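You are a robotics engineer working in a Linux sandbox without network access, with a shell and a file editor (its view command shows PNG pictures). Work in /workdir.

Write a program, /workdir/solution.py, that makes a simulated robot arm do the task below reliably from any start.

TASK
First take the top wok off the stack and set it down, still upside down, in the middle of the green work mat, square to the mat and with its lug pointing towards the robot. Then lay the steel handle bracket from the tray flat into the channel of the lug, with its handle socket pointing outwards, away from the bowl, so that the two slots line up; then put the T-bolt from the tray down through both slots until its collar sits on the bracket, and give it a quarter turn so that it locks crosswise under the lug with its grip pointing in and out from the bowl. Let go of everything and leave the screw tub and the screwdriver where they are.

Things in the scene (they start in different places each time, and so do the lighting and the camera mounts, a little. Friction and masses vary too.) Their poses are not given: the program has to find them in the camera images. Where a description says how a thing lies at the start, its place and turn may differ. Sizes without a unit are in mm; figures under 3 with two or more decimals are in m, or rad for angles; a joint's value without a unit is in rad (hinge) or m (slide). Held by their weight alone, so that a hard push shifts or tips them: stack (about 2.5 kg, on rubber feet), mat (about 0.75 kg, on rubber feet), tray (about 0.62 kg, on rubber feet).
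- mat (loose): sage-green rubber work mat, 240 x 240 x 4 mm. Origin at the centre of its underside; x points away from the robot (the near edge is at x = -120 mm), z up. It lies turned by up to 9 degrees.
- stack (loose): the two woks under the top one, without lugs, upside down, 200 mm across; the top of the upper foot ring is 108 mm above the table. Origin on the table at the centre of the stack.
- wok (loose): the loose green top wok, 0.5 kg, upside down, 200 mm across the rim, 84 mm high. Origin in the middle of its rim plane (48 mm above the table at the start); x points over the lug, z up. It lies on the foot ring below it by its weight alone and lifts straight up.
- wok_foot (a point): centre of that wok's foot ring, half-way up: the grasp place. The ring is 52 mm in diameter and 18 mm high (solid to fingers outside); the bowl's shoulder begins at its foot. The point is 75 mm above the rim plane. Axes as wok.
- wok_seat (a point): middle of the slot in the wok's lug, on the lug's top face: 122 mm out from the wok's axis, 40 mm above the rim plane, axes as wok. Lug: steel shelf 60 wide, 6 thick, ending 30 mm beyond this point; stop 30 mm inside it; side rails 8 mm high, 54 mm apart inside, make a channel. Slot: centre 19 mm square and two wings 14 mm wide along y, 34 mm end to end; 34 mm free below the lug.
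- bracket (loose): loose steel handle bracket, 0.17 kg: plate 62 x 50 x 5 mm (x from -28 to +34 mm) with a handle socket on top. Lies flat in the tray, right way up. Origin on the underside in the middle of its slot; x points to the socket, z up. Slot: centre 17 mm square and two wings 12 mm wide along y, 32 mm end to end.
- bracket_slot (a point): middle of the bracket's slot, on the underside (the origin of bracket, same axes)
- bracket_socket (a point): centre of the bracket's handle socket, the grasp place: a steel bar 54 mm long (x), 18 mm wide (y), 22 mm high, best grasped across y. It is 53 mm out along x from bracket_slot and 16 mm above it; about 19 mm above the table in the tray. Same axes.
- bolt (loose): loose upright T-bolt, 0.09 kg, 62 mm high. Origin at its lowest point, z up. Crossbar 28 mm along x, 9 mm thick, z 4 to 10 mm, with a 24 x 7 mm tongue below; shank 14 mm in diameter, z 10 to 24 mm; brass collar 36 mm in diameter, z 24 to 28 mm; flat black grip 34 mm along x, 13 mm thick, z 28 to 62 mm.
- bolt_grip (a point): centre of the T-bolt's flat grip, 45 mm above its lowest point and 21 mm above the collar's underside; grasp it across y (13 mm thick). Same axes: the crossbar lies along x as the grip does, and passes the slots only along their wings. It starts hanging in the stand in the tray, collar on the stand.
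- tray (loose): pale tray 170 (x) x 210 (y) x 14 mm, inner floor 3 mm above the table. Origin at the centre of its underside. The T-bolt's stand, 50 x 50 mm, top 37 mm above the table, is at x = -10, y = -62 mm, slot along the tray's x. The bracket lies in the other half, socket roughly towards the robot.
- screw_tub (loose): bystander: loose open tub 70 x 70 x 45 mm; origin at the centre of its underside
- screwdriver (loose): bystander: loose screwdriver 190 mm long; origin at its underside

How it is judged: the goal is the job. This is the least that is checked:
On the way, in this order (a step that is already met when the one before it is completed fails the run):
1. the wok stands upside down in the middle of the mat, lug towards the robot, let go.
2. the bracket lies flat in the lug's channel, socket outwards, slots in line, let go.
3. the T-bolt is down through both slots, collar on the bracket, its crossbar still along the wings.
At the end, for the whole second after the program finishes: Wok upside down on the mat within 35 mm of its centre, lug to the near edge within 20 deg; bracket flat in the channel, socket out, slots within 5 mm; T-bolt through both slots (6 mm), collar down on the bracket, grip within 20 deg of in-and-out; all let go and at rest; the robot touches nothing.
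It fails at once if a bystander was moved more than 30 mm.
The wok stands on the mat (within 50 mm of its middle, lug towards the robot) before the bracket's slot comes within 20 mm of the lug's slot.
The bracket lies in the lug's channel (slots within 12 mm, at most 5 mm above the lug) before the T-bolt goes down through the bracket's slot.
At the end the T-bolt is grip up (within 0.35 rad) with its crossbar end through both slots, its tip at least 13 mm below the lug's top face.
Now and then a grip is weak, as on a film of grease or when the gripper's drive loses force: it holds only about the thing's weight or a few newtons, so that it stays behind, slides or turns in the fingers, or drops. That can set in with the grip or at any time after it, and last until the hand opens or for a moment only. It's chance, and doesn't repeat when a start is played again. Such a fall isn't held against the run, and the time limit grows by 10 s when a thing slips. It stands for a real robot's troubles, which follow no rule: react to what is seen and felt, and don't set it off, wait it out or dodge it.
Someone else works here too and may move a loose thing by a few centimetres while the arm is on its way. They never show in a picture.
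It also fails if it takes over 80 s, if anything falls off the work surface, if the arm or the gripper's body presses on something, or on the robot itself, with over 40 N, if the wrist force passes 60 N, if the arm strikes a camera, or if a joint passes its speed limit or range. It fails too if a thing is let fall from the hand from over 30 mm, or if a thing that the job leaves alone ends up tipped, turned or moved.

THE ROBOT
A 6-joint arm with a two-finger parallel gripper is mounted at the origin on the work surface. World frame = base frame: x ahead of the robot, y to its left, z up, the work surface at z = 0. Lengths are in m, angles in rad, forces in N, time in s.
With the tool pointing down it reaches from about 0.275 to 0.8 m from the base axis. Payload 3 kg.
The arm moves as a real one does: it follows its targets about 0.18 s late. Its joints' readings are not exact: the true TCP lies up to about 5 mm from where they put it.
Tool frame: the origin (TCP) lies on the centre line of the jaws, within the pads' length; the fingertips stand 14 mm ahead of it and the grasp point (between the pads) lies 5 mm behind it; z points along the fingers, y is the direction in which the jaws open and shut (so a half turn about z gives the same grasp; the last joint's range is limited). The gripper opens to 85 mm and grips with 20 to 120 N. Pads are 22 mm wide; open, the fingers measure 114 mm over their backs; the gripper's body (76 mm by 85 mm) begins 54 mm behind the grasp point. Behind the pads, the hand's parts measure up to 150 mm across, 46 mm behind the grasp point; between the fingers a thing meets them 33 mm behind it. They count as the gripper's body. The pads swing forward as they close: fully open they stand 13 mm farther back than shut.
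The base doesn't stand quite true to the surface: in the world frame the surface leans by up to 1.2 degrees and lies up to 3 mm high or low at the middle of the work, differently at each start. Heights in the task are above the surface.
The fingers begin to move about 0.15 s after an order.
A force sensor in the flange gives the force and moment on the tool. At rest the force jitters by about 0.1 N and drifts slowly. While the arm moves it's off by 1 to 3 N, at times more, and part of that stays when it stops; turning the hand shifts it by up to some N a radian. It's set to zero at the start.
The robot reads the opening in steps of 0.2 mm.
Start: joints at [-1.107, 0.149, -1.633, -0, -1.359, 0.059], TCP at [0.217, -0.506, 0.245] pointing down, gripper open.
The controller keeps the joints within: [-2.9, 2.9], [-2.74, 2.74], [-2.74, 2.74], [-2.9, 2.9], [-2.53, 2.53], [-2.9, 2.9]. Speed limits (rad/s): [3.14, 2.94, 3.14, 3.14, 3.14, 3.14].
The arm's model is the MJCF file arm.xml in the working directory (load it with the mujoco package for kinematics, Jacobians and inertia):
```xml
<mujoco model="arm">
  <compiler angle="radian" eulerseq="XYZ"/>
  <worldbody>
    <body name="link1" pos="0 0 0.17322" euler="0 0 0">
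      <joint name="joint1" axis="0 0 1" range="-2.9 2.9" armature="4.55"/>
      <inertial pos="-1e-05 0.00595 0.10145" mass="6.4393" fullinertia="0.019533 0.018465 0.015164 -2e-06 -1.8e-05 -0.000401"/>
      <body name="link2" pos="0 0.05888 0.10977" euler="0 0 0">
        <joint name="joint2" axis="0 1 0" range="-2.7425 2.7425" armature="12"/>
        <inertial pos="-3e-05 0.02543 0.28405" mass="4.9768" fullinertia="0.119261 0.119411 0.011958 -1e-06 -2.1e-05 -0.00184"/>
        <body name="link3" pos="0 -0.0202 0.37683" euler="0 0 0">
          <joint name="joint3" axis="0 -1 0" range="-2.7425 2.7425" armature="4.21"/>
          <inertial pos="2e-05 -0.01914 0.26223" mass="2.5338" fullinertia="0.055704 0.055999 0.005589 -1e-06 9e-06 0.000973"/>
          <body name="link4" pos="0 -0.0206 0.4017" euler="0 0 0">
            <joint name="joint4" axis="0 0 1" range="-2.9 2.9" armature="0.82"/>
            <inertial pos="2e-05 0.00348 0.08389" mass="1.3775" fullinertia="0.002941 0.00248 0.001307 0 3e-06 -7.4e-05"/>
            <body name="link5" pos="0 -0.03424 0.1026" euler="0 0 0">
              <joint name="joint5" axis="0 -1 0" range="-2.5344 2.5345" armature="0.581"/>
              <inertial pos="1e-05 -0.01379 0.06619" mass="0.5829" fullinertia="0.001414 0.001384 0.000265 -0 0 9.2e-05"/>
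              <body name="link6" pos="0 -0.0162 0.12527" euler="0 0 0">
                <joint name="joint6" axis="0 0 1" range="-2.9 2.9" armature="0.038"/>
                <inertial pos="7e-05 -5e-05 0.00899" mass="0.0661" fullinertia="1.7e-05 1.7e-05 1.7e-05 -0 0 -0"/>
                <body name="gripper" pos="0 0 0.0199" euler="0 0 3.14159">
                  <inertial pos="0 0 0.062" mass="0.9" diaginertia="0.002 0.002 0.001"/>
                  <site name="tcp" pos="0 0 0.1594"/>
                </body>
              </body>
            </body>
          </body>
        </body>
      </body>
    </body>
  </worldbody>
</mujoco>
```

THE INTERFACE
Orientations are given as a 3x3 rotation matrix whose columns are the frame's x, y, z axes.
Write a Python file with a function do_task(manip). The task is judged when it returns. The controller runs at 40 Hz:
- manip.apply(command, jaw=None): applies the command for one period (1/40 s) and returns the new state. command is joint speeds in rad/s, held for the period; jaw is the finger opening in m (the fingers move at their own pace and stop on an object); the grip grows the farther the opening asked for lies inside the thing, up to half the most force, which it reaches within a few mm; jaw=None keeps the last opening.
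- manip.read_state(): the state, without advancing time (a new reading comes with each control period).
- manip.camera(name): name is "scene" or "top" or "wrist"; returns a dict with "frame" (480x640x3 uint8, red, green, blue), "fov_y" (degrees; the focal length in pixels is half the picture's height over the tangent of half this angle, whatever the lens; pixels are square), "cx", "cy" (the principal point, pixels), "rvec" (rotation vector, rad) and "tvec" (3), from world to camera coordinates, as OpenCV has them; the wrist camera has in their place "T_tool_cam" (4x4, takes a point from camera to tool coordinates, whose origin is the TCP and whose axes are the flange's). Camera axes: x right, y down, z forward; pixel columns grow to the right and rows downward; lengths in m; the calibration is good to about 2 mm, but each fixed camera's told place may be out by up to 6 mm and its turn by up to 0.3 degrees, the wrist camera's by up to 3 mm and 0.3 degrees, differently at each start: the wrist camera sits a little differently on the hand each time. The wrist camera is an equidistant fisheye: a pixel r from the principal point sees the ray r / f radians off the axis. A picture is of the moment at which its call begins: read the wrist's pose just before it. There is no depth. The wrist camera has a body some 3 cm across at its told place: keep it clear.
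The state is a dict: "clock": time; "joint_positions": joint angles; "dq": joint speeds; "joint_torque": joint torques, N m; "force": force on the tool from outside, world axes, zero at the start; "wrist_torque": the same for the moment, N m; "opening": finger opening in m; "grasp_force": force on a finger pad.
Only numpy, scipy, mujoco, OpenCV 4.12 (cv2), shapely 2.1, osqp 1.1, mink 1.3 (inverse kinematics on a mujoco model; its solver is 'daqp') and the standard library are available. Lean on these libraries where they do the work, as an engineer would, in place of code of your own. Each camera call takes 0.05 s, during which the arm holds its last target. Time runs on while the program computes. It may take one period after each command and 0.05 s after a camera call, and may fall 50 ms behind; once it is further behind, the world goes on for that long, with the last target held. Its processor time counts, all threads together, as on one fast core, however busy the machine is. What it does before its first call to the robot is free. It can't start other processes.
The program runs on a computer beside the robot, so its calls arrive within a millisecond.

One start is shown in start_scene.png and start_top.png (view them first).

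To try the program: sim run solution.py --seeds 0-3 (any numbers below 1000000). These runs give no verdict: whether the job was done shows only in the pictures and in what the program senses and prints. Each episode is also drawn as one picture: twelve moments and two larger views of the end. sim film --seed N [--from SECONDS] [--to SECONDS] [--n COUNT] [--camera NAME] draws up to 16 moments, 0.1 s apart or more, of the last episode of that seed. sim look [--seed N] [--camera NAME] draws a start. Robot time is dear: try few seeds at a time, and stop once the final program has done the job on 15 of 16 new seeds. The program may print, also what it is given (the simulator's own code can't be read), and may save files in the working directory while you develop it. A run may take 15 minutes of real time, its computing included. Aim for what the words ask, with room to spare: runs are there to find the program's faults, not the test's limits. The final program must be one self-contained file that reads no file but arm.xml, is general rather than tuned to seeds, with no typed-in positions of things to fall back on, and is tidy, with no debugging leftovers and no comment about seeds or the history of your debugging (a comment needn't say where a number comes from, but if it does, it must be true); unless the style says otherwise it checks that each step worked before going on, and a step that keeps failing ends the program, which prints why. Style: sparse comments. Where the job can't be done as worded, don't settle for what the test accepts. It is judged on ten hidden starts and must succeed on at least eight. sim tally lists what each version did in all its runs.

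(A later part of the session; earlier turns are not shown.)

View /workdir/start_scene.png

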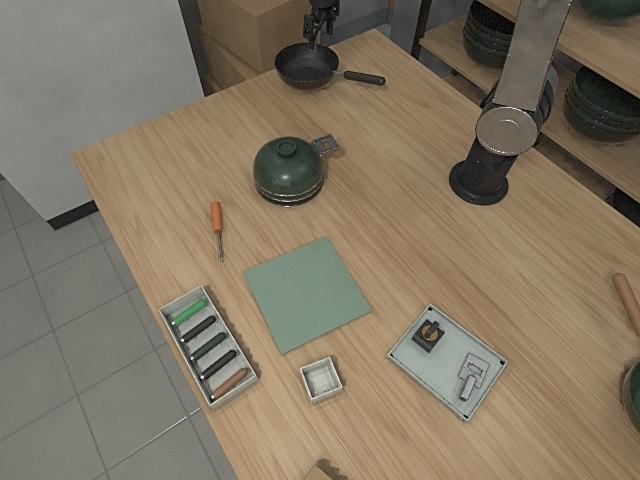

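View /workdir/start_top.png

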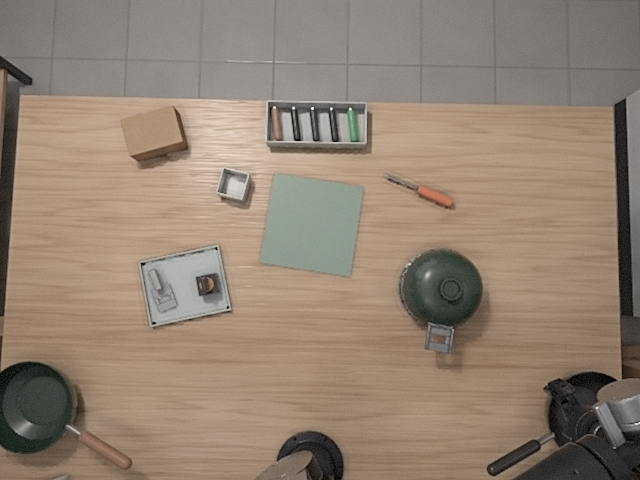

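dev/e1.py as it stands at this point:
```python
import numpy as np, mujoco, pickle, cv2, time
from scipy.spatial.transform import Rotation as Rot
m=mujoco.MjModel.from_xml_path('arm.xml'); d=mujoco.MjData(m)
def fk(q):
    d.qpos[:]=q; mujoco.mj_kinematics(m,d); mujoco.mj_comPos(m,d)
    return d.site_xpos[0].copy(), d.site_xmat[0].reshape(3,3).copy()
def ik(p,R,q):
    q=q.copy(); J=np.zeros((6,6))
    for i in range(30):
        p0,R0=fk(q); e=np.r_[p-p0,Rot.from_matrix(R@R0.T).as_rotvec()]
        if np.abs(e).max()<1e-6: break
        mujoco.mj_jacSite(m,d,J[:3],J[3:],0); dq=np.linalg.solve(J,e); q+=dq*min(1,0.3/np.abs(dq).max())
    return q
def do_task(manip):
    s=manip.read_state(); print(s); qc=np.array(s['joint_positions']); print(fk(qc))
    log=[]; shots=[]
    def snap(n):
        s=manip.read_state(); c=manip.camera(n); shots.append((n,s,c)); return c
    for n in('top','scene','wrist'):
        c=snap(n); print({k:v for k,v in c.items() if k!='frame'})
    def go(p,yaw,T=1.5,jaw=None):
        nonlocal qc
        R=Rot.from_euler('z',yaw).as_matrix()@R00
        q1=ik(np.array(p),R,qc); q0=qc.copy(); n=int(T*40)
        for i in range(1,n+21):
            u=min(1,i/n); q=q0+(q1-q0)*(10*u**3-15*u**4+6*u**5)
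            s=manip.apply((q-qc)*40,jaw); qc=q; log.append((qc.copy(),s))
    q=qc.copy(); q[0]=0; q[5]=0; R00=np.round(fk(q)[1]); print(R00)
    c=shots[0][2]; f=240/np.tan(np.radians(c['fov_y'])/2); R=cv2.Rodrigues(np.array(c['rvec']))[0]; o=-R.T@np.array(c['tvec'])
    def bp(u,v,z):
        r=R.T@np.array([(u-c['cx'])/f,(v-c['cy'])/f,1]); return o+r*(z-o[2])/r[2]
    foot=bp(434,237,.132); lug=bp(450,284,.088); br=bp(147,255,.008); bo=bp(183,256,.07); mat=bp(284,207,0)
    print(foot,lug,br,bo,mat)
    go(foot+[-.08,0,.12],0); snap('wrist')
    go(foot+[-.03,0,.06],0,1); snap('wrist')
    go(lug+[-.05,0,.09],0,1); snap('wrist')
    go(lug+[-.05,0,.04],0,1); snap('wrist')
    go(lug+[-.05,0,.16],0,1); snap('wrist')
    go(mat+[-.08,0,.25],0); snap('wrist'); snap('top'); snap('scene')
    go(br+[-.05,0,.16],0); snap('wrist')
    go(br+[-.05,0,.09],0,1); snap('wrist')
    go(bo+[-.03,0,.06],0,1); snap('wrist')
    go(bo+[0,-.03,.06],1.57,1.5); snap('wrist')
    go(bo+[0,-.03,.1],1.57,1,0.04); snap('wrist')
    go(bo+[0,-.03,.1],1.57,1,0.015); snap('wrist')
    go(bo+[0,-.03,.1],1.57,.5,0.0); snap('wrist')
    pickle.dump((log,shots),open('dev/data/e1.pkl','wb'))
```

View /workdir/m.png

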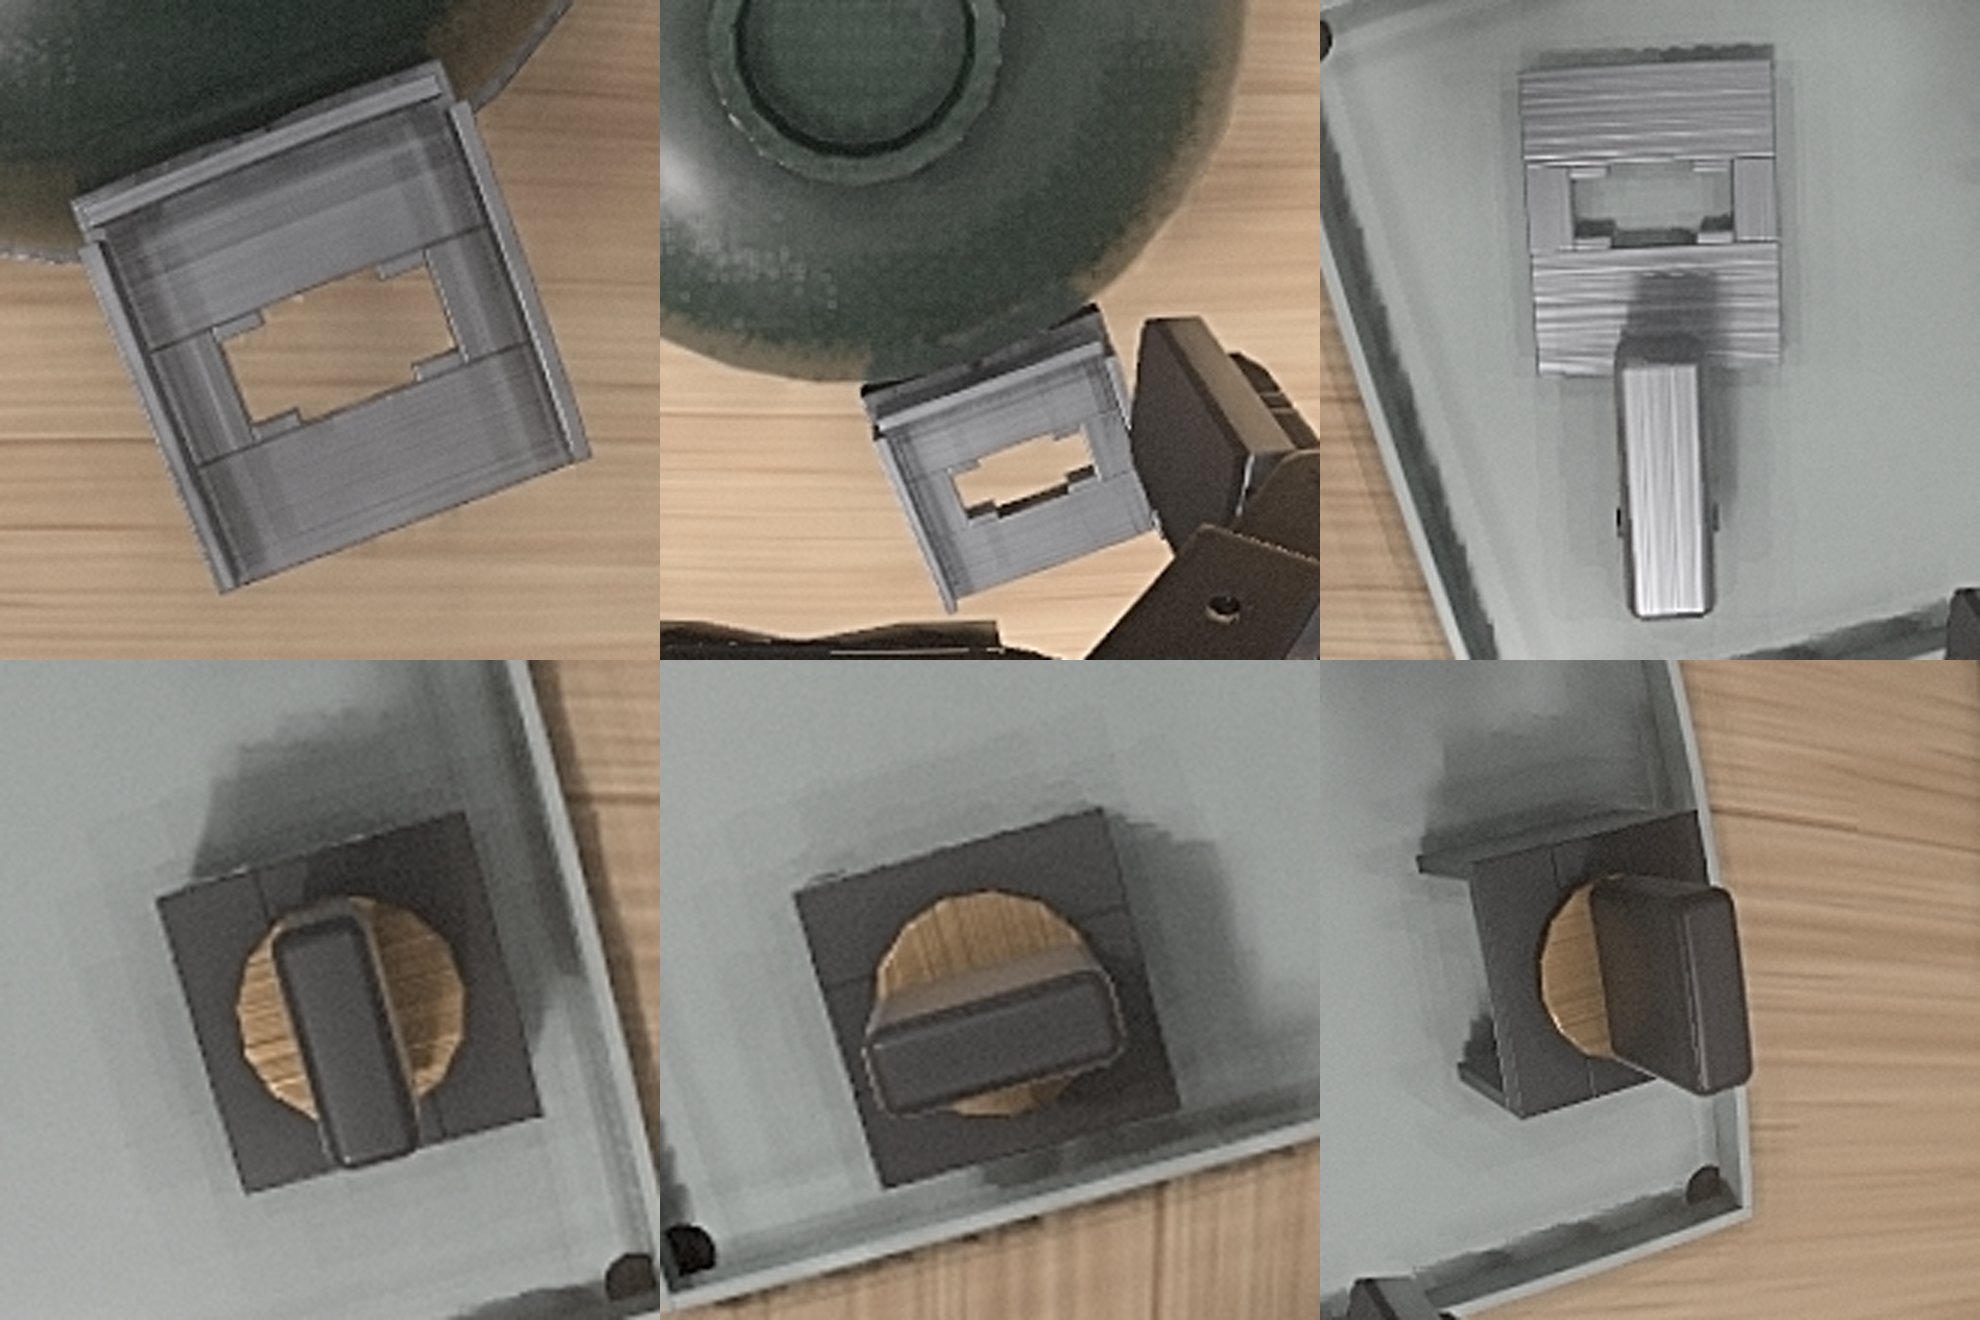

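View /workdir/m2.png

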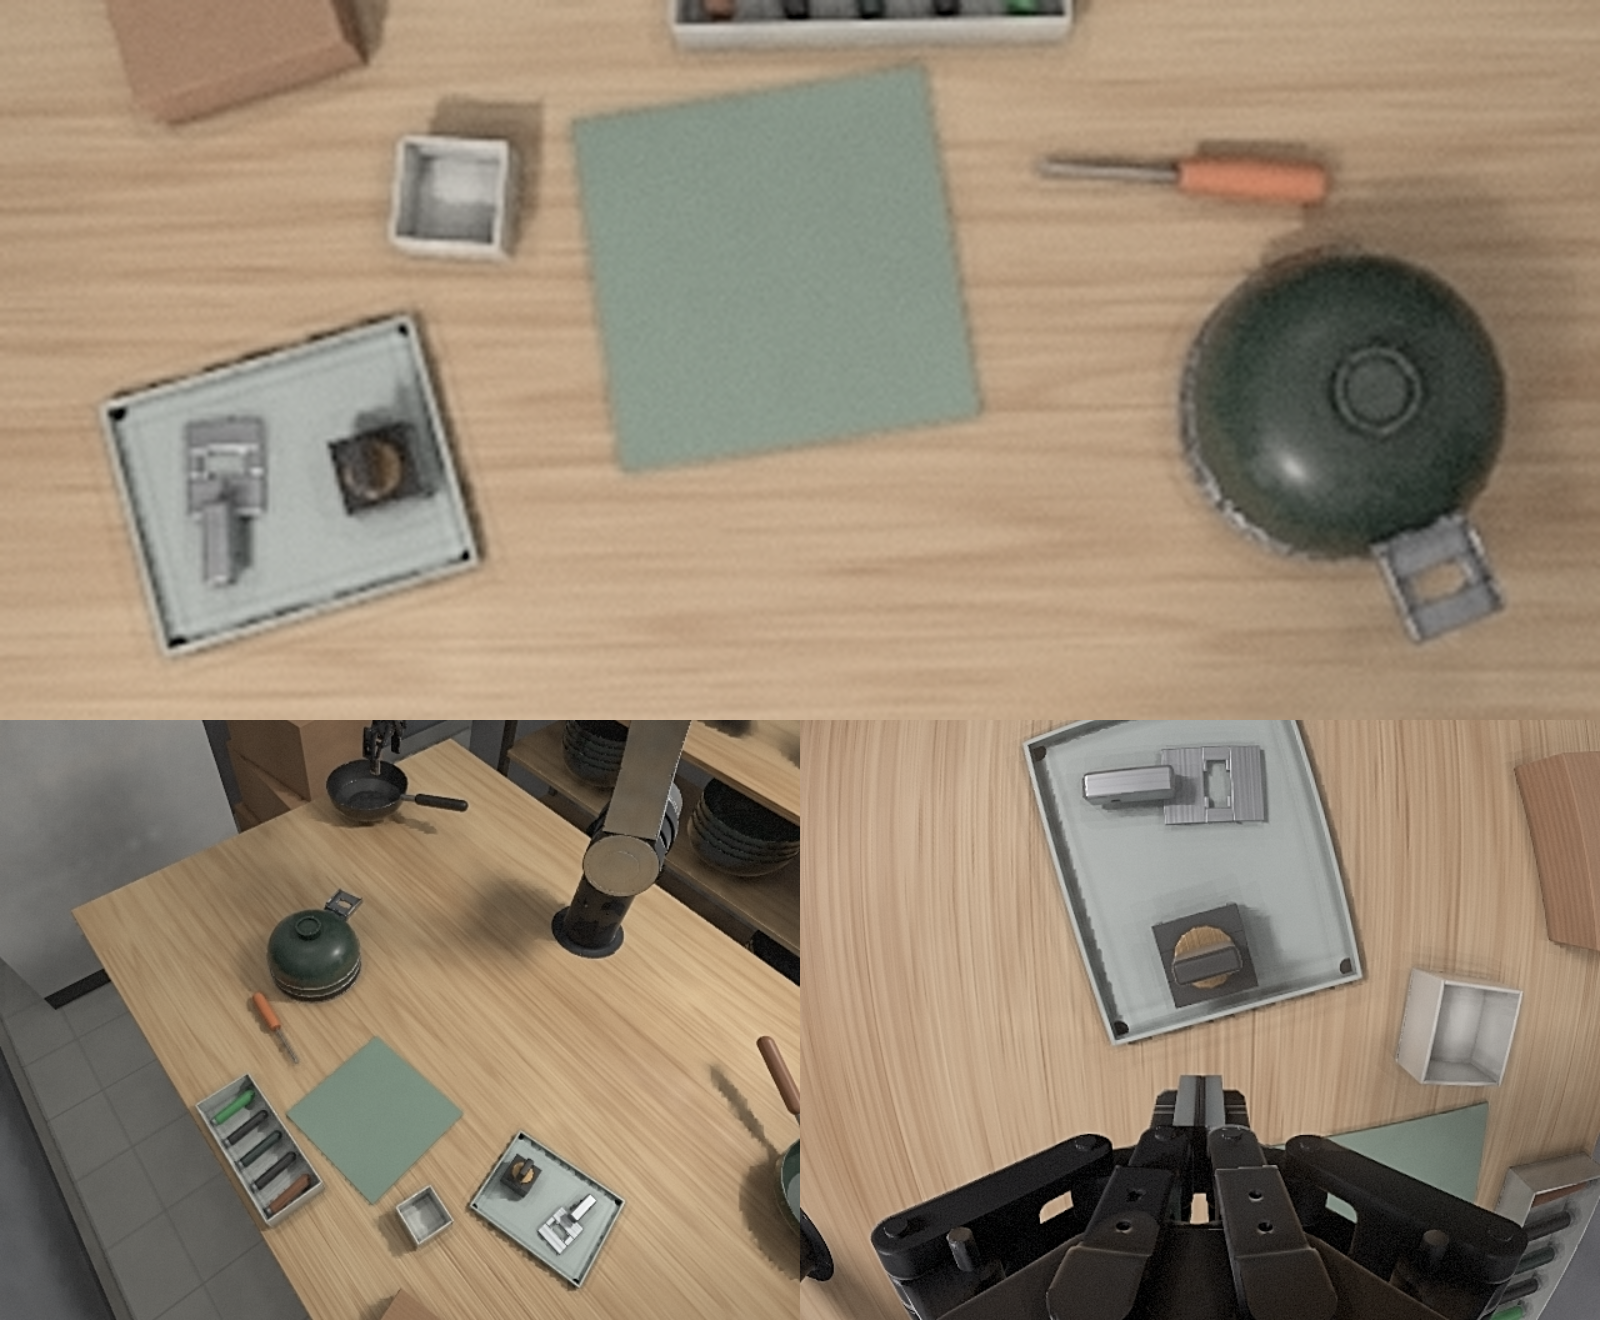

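```bash
cd /workdir; cat > dev/part_a.py <<'E'
"""Set a wok on the mat, lay the handle bracket in its lug and lock it with the T-bolt.

Things are found by matching edge models to the pictures: roughly with the top camera, then
exactly with the wrist camera, which is first calibrated on the fingertips. Poses are 4x4 matrices.
"""
import cv2
import mink
import mujoco
import numpy as np
from scipy.ndimage import gaussian_filter1d
from scipy.spatial.transform import Rotation, Slerp

cv2.setNumThreads(1)
MM = 1e-3
DEG = np.pi / 180
DT = 1 / 40


class StepFailed(Exception):
    """A try at a step went wrong; the step may be tried again."""


# ---------------------------------------------------------------- poses

def pose(xyz=(0, 0, 0), yaw=0.0, rotvec=None):
    T = np.eye(4)
    T[:3, :3] = cv2.Rodrigues(np.array((0, 0, yaw) if rotvec is None else rotvec, float))[0]
    T[:3, 3] = xyz
    return T


def shift(x=0.0, y=0.0, z=0.0):
    return pose((x, y, z))


def transform(T, points):
    return points @ T[:3, :3].T + T[:3, 3]


def yaw_of(T):
    return np.arctan2(T[1, 0], T[0, 0])


def tilt_of(T):
    return np.arccos(np.clip(T[2, 2], -1, 1))


def level(T):
    return pose(T[:3, 3], yaw_of(T))


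def wrap(angle):
    return (angle + np.pi) % (2 * np.pi) - np.pi


def gap(A, B):
    """Distance and angle between two poses."""
    D = inv(A) @ B
    return np.linalg.norm(D[:3, 3]), np.arccos(np.clip((np.trace(D[:3, :3]) - 1) / 2, -1, 1))


inv = np.linalg.inv
DOWN = pose(rotvec=(np.pi, 0, 0))


# ---------------------------------------------------------------- edge models (sizes in mm)

def rect(x0, x1, y0, y1):
    return [(x0, y0), (x1, y0), (x1, y1), (x0, y1), (x0, y0)]


def circle(radius, count=32):
    a = np.linspace(0, 2 * np.pi, count + 1)
    return np.c_[radius * np.cos(a), radius * np.sin(a)]


def slot(centre, wing, length):
    c, w, e = centre / 2, wing / 2, length / 2
    half = [(c, -c), (w, -c), (w, -e), (-w, -e), (-w, -c), (-c, -c)]
    return half + [(-x, -y) for x, y in half] + half[:1]


class Model:
    """Points along a thing's edges, and the boxes with which it hides what lies behind it."""

    def __init__(self, spacing=2.5):
        self.spacing = spacing
        self.points, self.tangents, self.faces = np.zeros((3, 0, 3))
        self.weights = np.zeros(0)
        self.boxes = np.zeros((0, 2, 3))

    def line(self, a, b, weight=1.0, face=(0, 0, 0)):
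        a, b = np.array(a, float), np.array(b, float)
        length = np.linalg.norm(b - a)
        n = max(1, round(length / self.spacing))
        along = (np.arange(n)[:, None] + 0.5) / n
        self.points = np.vstack([self.points, (a + along * (b - a)) * MM])
        self.tangents = np.vstack([self.tangents, np.tile((b - a) / length, (n, 1))])
        self.faces = np.vstack([self.faces, np.tile(face, (n, 1))])
        self.weights = np.r_[self.weights, np.full(n, weight)]
        return self

    def outline(self, path, z, weight=1.0, foot=None):
        """Edges at height z, the solid on their left; foot is the height of the walls' lower edges."""
        for (x0, y0), (x1, y1) in zip(path[:-1], path[1:]):
            self.line((x0, y0, z), (x1, y1, z), weight)
            if foot is not None:
                self.line((x0, y0, foot), (x1, y1, foot), weight / 2, (y1 - y0, x0 - x1, 0))
        return self

    def box(self, x0, x1, y0, y1, z0, z1):
        self.boxes = np.vstack([self.boxes, np.array([[(x0, y0, z0), (x1, y1, z1)]]) * MM])
        return self

    def add(self, other, xyz=(0, 0, 0)):
        offset = np.array(xyz) * MM
        self.points = np.vstack([self.points, other.points + offset])
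        self.tangents = np.vstack([self.tangents, other.tangents])
        self.faces = np.vstack([self.faces, other.faces])
        self.weights = np.r_[self.weights, other.weights]
        self.boxes = np.vstack([self.boxes, other.boxes + offset])
        return self

    def hides(self, T, eye, points):
        """Which of the world points this thing, at pose T, hides from the eye."""
        Ti = inv(T)
        start = transform(Ti, points)[:, None]
        ray = transform(Ti, eye) - start + 1e-12
        t0 = (self.boxes[:, 0] + 0.2 * MM - start) / ray
        t1 = (self.boxes[:, 1] - 0.2 * MM - start) / ray
        enter, leave = np.minimum(t0, t1).max(2), np.maximum(t0, t1).min(2)
        return ((enter < leave) & (leave > 0) & (enter < 1)).any(1)


def lug_model():
    m = Model().outline(slot(19, 14, 34), 0, 2.0, foot=-6).outline([(30, -27), (30, 27)], 0, foot=-6)
    m.outline([(-30, -30), (30, -30)], 8, foot=-6).outline([(30, 30), (-30, 30)], 8, foot=-6)
    m.outline([(30, -27), (-30, -27)], 8, 0.5).outline([(-30, 27), (30, 27)], 8, 0.5)
    return m.box(-30, 30, 27, 30, -6, 8).box(-30, 30, -30, -27, -6, 8)


def bracket_model():
    m = Model().outline(rect(-28, 34, -25, 25), 5, foot=0).outline(slot(17, 12, 32), 5, 2.0, foot=0)
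    m.outline(rect(26.5, 79.5, -8.5, 8.5), 26, 0.5)
    m.box(26, 80, -9, 9, 5, 25.5).box(-28, -8.5, -25, 25, 0, 5).box(8.5, 34, -25, 25, 0, 5)
    return m.box(-9, 9, 16, 25, 0, 5).box(-9, 9, -25, -16, 0, 5)


def bolt_model():
    m = Model().outline(circle(17.9, 40), 28, 2.0).outline(rect(-16.5, 16.5, -6, 6), 61)
    m.outline([(-15, -6.5), (15, -6.5)], 28.5, 0.5).outline([(15, 6.5), (-15, 6.5)], 28.5, 0.5)
    return m.box(-17, 17, -6.5, 6.5, 28, 60.5).box(-13, 13, -13, 13, 24, 28)


def hand_model(opening):
    """The fingertips' edges, and boxes around the hand, in tool coordinates."""
    y, tip = opening / MM / 2, finger_tip(opening) / MM
    m = Model(1.5).box(-15, 15, -75, 75, -120, tip - 62)
    for s in (-1, 1):
        m.line((-10, s * y, tip), (10, s * y, tip)).line((11, s * (y + 1), tip), (11, s * (y + 6), tip), 3.0)
        m.line((-11, s * y, tip - 2), (-11, s * y, tip - 20))
        m.box(-12, 12, *sorted((s * (y - 1), s * (y + 10))), tip - 40, tip + 1)
        m.box(-16, 16, *sorted((s * (y - 4), s * (y + 35))), tip - 70, tip - 30)
    return m


def finger_tip(opening):
    """How far the fingertips stand ahead of the TCP: the pads swing on a link of about 57 mm."""
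    def swing(width):
        return np.sqrt(0.057 ** 2 - (width / 2 - 0.0054) ** 2)
    return 0.014 - (swing(0) - swing(opening))


SEAT = shift(0.122, 0, 0.040)
LUG = lug_model()
BRACKET = bracket_model()
BOLT = bolt_model()
WOK = Model(4).outline(circle(26), 84, 2.0).outline(circle(21)[::-1], 84, 2.0).add(LUG, (122, 0, 40))
MAT = Model(6).outline(rect(-120, 120, -120, 120), 4)
STAND = Model().outline(rect(-25, 25, -25, 25), 37)
TRAY = Model(5).outline(rect(-85, 85, -105, 105), 14).add(STAND, (-10, -62, 0))


# ---------------------------------------------------------------- vision

class View:
    """One picture, with the camera's pose in the world and the things known to block its sight."""

    def __init__(self, shot, T, fisheye=False, blockers=()):
        self.rgb = shot["frame"]
        self.lab = cv2.cvtColor(self.rgb, cv2.COLOR_RGB2LAB).astype(np.float32)
        self.image = self.lab * np.float32((1, 2, 2))
        self.f = self.rgb.shape[0] / 2 / np.tan(shot["fov_y"] * DEG / 2)
        self.centre = np.array([shot["cx"], shot["cy"]])
        self.fisheye = fisheye
        self.blockers = list(blockers)
        self.T, self.eye = T, T[:3, 3]

    def project(self, points):
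        p = (points - self.eye) @ self.T[:3, :3]
        if self.fisheye:
            r = np.hypot(p[..., 0], p[..., 1]) + 1e-12
            scale = np.arctan2(r, p[..., 2]) / r
        else:
            scale = 1 / p[..., 2]
        return self.centre + self.f * p[..., :2] * scale[..., None]

    def sample(self, image, uv):
        return cv2.remap(image, uv.astype(np.float32), None, cv2.INTER_LINEAR, borderMode=cv2.BORDER_REPLICATE)

    def plan(self, image, T, half_x, half_y, step):
        """The image as seen square on the xy plane of T (rows along y), and each cell's place."""
        nx, ny = int(half_x / step), int(half_y / step)
        x, y = np.meshgrid(np.arange(-nx, nx + 1) * step, np.arange(-ny, ny + 1) * step)
        cells = transform(T, np.dstack([x, y, np.zeros_like(x)]))
        return self.sample(image, self.project(cells)), cells

    def visible(self, model, T):
        points = transform(T, model.points)
        uv = self.project(points)
        seen = ((uv > 4) & (uv < np.array(self.rgb.shape[1::-1]) - 5)).all(1)
        seen &= ((self.eye - points) * (model.faces @ T[:3, :3].T)).sum(1) >= 0
        for blocker, at in self.blockers + [(model, T)]:
            seen &= ~blocker.hides(at, self.eye, points)
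        return seen


def edge_field(plan):
    """Each pixel's edge direction as (cos, sin) of twice its angle, short where the edge is faint."""
    gx = cv2.Sobel(plan, cv2.CV_32F, 1, 0, scale=1 / 8)
    gy = cv2.Sobel(plan, cv2.CV_32F, 0, 1, scale=1 / 8)
    ones = np.ones((1, 3), np.float32)
    xx, yy, xy = (cv2.GaussianBlur(cv2.transform(p, ones), (0, 0), 0.6) for p in (gx * gx, gy * gy, gx * gy))
    return np.dstack([yy - xx, -2 * xy]) / (xx + yy + 40)[..., None]


def search(view, model, T, radius, yaws, step, count=1):
    """The best places for the model within radius of T, in its xy plane and turned by any of yaws."""
    use = ~model.faces.any(1)
    points, tangents, weights = model.points[use], model.tangents[use], model.weights[use]
    centre = np.r_[(points.min(0) + points.max(0))[:2] / 2, 0]
    points = points - centre
    size = int(np.hypot(points[:, 0], points[:, 1]).max() / step) + 2
    half = (size + int(radius / step) + 0.5) * step
    T = T @ shift(*centre)
    blur = 0.4 * step * view.f / np.linalg.norm(view.eye - T[:3, 3])
    image = cv2.GaussianBlur(view.image, (0, 0), blur) if blur > 0.6 else view.image
    heights = np.round(points[:, 2] / (3 * MM))
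    scores = 0
    for height in np.unique(heights):
        at = heights == height
        field = edge_field(view.plan(image, T @ shift(z=points[at, 2].mean()), half, half, step)[0])
        field = cv2.GaussianBlur(field, (0, 0), 0.7)
        layer = []
        for yaw in yaws:
            col, row = np.round(transform(pose(yaw=yaw), points[at])[:, :2].T / step).astype(int) + size
            angle = 2 * (np.arctan2(tangents[at, 1], tangents[at, 0]) + yaw)
            template = np.zeros((2 * size + 1, 2 * size + 1, 2), np.float32)
            np.add.at(template, (row, col), np.c_[np.cos(angle), np.sin(angle)] * weights[at, None])
            layer.append(cv2.matchTemplate(field, template, cv2.TM_CCORR))
        scores = scores + np.array(layer) / weights.sum()
    found, mid = [], scores.shape[1] // 2
    for _ in range(count):
        k, row, col = np.unravel_index(scores.argmax(), scores.shape)
        place = pose(((col - mid) * step, (row - mid) * step, 0), yaws[k])
        found.append((T @ place @ shift(*-centre), scores[k, row, col]))
        scores[max(k - 2, 0):k + 3, max(row - 2, 0):row + 3, max(col - 2, 0):col + 3] = -1
    return found


def nearest_edges(view, uv, normals, reach):
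    """For each pixel, the offset along its normal to the likeliest edge (a step or a thin line)."""
    offsets = np.arange(-reach - 3, reach + 3.01, 0.5)
    grid = uv[:, None] + offsets[:, None] * normals[:, None]
    along = (normals[:, ::-1] * (1, -1))[:, None]
    profile = sum(view.sample(view.image, grid + k * along) for k in (-1.2, 0, 1.2)) / 3
    profile -= profile.mean(1, keepdims=True)
    slope = gaussian_filter1d(profile, 1.8, axis=1, order=1, mode="nearest")
    bend = gaussian_filter1d(profile, 1.8, axis=1, order=2, mode="nearest")
    energy = 2 * np.sqrt((slope ** 2 + 3.2 * bend ** 2).sum(2))
    left, here, right = energy[:, 5:-7], energy[:, 6:-6], energy[:, 7:-5]
    offsets = offsets[6:-6]
    merit = ((here >= left) & (here > right)) * here * np.exp(-(offsets / reach) ** 2)
    best = np.arange(len(uv)), merit.argmax(1)
    fine = (right[best] - left[best]) / (2 * (2 * here[best] - left[best] - right[best]) + 1e-6)
    return offsets[best[1]] + 0.5 * np.clip(fine, -1, 1), here[best] * (merit[best] > 0)


def fit(view, model, T, spread, reaches=(5, 3, 2, 2)):
    """Refine a pose on the picture's edges; spread is how far it may be out, along and about its axes.

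    Returns the pose and the share of the visible edges that the picture bears out.
    """
    moved, prior = np.zeros(6), np.diag(1 / np.square(spread))
    centre = model.points.mean(0)
    support = 0.0
    for reach in reaches:
        seen = view.visible(model, T)
        if seen.sum() < 12:
            return T, 0.0
        local, weights = model.points[seen], model.weights[seen]
        uv = view.project(transform(T, local))
        along = view.project(transform(T, local + 1e-4 * model.tangents[seen])) - uv
        normals = along[:, ::-1] * (1, -1) / np.linalg.norm(along, axis=1, keepdims=True)
        offsets, strength = nearest_edges(view, uv, normals, reach)
        motions = [np.tile(axis, (len(uv), 1)) for axis in np.eye(3)]
        motions += [np.cross(axis, local - centre) for axis in np.eye(3)]
        J = ((view.project(transform(T, local + 1e-5 * np.array(motions))) - uv) * normals).sum(2).T / 1e-5
        trust = strength ** 2 / (strength ** 2 + 25)
        delta = np.zeros(6)
        for scale in np.geomspace(reach, max(reach / 4, 0.6), 5):
            w = weights * trust / (1 + ((offsets - J @ delta) / scale) ** 2) / 2
            delta = np.linalg.solve(J.T * w @ J + prior, J.T * w @ offsets - prior @ moved)
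        moved += delta
        T = T @ pose(centre + delta[:3], rotvec=delta[3:]) @ shift(*-centre)
        support = np.average(trust * (np.abs(offsets - J @ delta) < 1.0), weights=weights)
    return T, support


def spread(xy, z, tilt, yaw):
    return np.array([xy * MM, xy * MM, z * MM, tilt * DEG, tilt * DEG, yaw * DEG])


def turns(limit, step):
    """Angles within limit of zero, in steps; both in degrees."""
    n = int(limit / step)
    return np.arange(-n, n + 1) * step * DEG
E
cat > dev/util.py <<'E'
import sys,pickle,cv2,numpy as np,mujoco,time
np.set_printoptions(precision=4,suppress=True,linewidth=170)
_m=mujoco.MjModel.from_xml_path('/workdir/arm.xml'); _d=mujoco.MjData(_m)
def fk(q):
    _d.qpos[:]=q; mujoco.mj_kinematics(_m,_d); T=np.eye(4); T[:3,3]=_d.site_xpos[0]; T[:3,:3]=_d.site_xmat[0].reshape(3,3); return T
def mkview(S,n,s,c,corr=np.eye(4)):
    if n=='wrist':
        T=fk(s['joint_positions']); v=S.View(c,T@corr@np.array(c['T_tool_cam']),True,[(S.hand_model(s['opening']),T)]); v.tool=T; return v
    return S.View(c,S.inv(S.pose(c['tvec'],rotvec=c['rvec'])))
def draw(S,v,model,T,size=480,txt='',allp=False,pad=15):
    seen=v.visible(model,T)|allp; P=S.transform(T,model.points); uv=v.project(P)
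    u=uv[seen] if seen.sum()>2 else uv
    c=(u.min(0)+u.max(0))/2; h=min((u.max(0)-u.min(0)).max()/2+pad,330); k=size/(2*h)
    M=np.array([[k,0,size/2-k*c[0]],[0,k,size/2-k*c[1]]]); im=cv2.warpAffine(np.ascontiguousarray(v.rgb[...,::-1]),M,(size,size),flags=cv2.INTER_CUBIC)
    for p,f in zip(uv[seen],model.faces[seen]): cv2.circle(im,tuple(int(x) for x in ((p-c)*k+size/2)*16),16,(255,255,0) if f.any() else (0,0,255),-1,cv2.LINE_AA,4)
    cv2.putText(im,txt,(4,16),0,.5,(0,0,0),3);cv2.putText(im,txt,(4,16),0,.5,(0,255,255),1); return im
def sheet(ims,n,f='/workdir/m.png'):
    ims=list(ims)
    while len(ims)%n: ims.append(np.zeros_like(ims[0]))
    cv2.imwrite(f,np.vstack([np.hstack(ims[i:i+n]) for i in range(0,len(ims),n)]))
def ps(S,T): return f"{T[:3,3]*1e3} yaw {S.yaw_of(T)/S.DEG:.1f} n {T[:2,2]/S.DEG}"
E
cat > dev/t1.py <<'E'
from util import *
import part_a as S
log,shots=pickle.load(open('data/e1.pkl','rb'))
W=[x for x in shots[3:] if x[0]=='wrist']
ims=[]
print([S.finger_tip(o) for o in (0,.04,.085)])
for i in (0,4,7,10,11):
    n,s,c=W[i]; v=mkview(S,n,s,c); v.blockers=[]; h=S.hand_model(s['opening']); h.boxes=h.boxes[:0]
    T,q=S.fit(v,h,v.tool,S.spread(3,3,.001,.3),(10,6,3,2,2)); print('hand',ps(S,S.inv(v.tool)@T),q)
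    if i==4: corr=S.inv(T)@v.tool
    if i in(4,10,11): ims.append(draw(S,v,h,T,640))
for name,idx,T0,yaws in [('WOK',(0,1),S.pose((.563,-.288,.048),np.pi),S.turns(40,4)),('LUG',(2,3,4),S.pose((.45,-.333,.088),np.pi),S.turns(40,4)),('BRACKET',(6,7,8,10),S.pose((.542,.435,.003)),S.turns(180,5)),('BOLT',(7,8,9,10),S.pose((.534,.323,.013)),S.turns(90,6))]:
    for i in idx:
        v=mkview(S,*W[i],corr); m=getattr(S,name); t=time.time()
        r=S.search(v,m,T0,.05,yaws,.0015,3); t1=time.time()
        T,q=S.fit(v,m,r[0][0],S.spread(5,5,1,5)); print(name,i,np.array([x[1] for x in r]),ps(S,T),round(q,2),round(t1-t,3),round(time.time()-t1,3))
        if (name,i) in [('WOK',0),('LUG',3),('BRACKET',7),('BRACKET',8),('BOLT',8),('BOLT',9)]: ims.append(draw(S,v,m,T,640))
sheet(ims,3)
E
cd dev; OMP_NUM_THREADS=1 python t1.py
```

View /workdir/m.png

```text
[np.float64(0.014), np.float64(0.012354823324499569), np.float64(0.0005297989541635465)]
hand [-2.6569 -1.8795 -1.7785] yaw 0.0 n [-0.  0.] 0.6392359418027541
hand [-2.6503 -1.8691 -1.7402] yaw 0.0 n [-0.  0.] 0.6382282008143032
hand [-2.5961 -1.8712 -1.8128] yaw 0.0 n [-0.  0.] 0.5591663665631238
hand [-2.0935 -1.8589 -3.2791] yaw 0.0 n [-0.  0.] 0.9665538344313117
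hand [-1.7242 -1.8763 -4.3507] yaw 0.0 n [-0.  0.] 0.9819074939278996
WOK 0 [0.6115 0.489  0.4781] [ 566.5745 -295.266    43.8111] yaw -159.2 n [1.2444 0.5166] 0.71 0.208 0.01
WOK 1 [0.6001 0.516  0.496 ] [ 566.5096 -295.0544   44.3566] yaw -159.1 n [1.3433 0.3531] 0.83 0.234 0.01
LUG 2 [0.5421 0.341  0.3179] [ 454.1154 -338.2026   87.1252] yaw -158.9 n [0.5111 0.0865] 0.81 0.091 0.015
LUG 3 [0.5784 0.3636 0.3483] [ 454.2423 -338.3091   86.9897] yaw -158.9 n [0.7201 0.2465] 0.82 0.104 0.013
LUG 4 [0.501  0.3072 0.3056] [ 453.9583 -338.0036   87.3799] yaw -159.0 n [0.2494 0.2222] 0.76 0.094 0.007
BRACKET 6 [0.4077 0.4023 0.3063] [543.3786 430.8804  -0.3624] yaw -177.8 n [-0.0642  0.6427] 0.75 0.272 0.008
BRACKET 7 [0.4345 0.421  0.3115] [543.449  430.9295  -1.2573] yaw -176.7 n [ 0.0487 -0.7135] 0.73 0.273 0.009
BRACKET 8 [0.4979 0.4963 0.3708] [543.4878 431.3914  -1.2747] yaw -177.2 n [-0.0362 -0.5271] 0.74 0.27 0.009
BRACKET 10 [0.4456 0.4403 0.3286] [542.6074 432.3842  -1.4079] yaw -177.0 n [-0.1455 -0.8008] 0.78 0.285 0.015
BOLT 7 [0.4324 0.3576 0.3463] [535.901  323.115    7.6967] yaw 16.2 n [0.572  0.1026] 0.68 0.122 0.006
BOLT 8 [0.5175 0.453  0.4359] [535.5222 324.9659   5.8425] yaw 14.1 n [ 0.4919 -0.0259] 0.73 0.104 0.005
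BOLT 9 [0.4528 0.427  0.3936] [535.2476 325.1951   6.3721] yaw 15.8 n [0.1969 0.7089] 0.78 0.1 0.005
BOLT 10 [0.5064 0.4696 0.4327] [535.1006 325.1334   6.0635] yaw 15.5 n [0.1641 0.6095] 0.8 0.101 0.005
```

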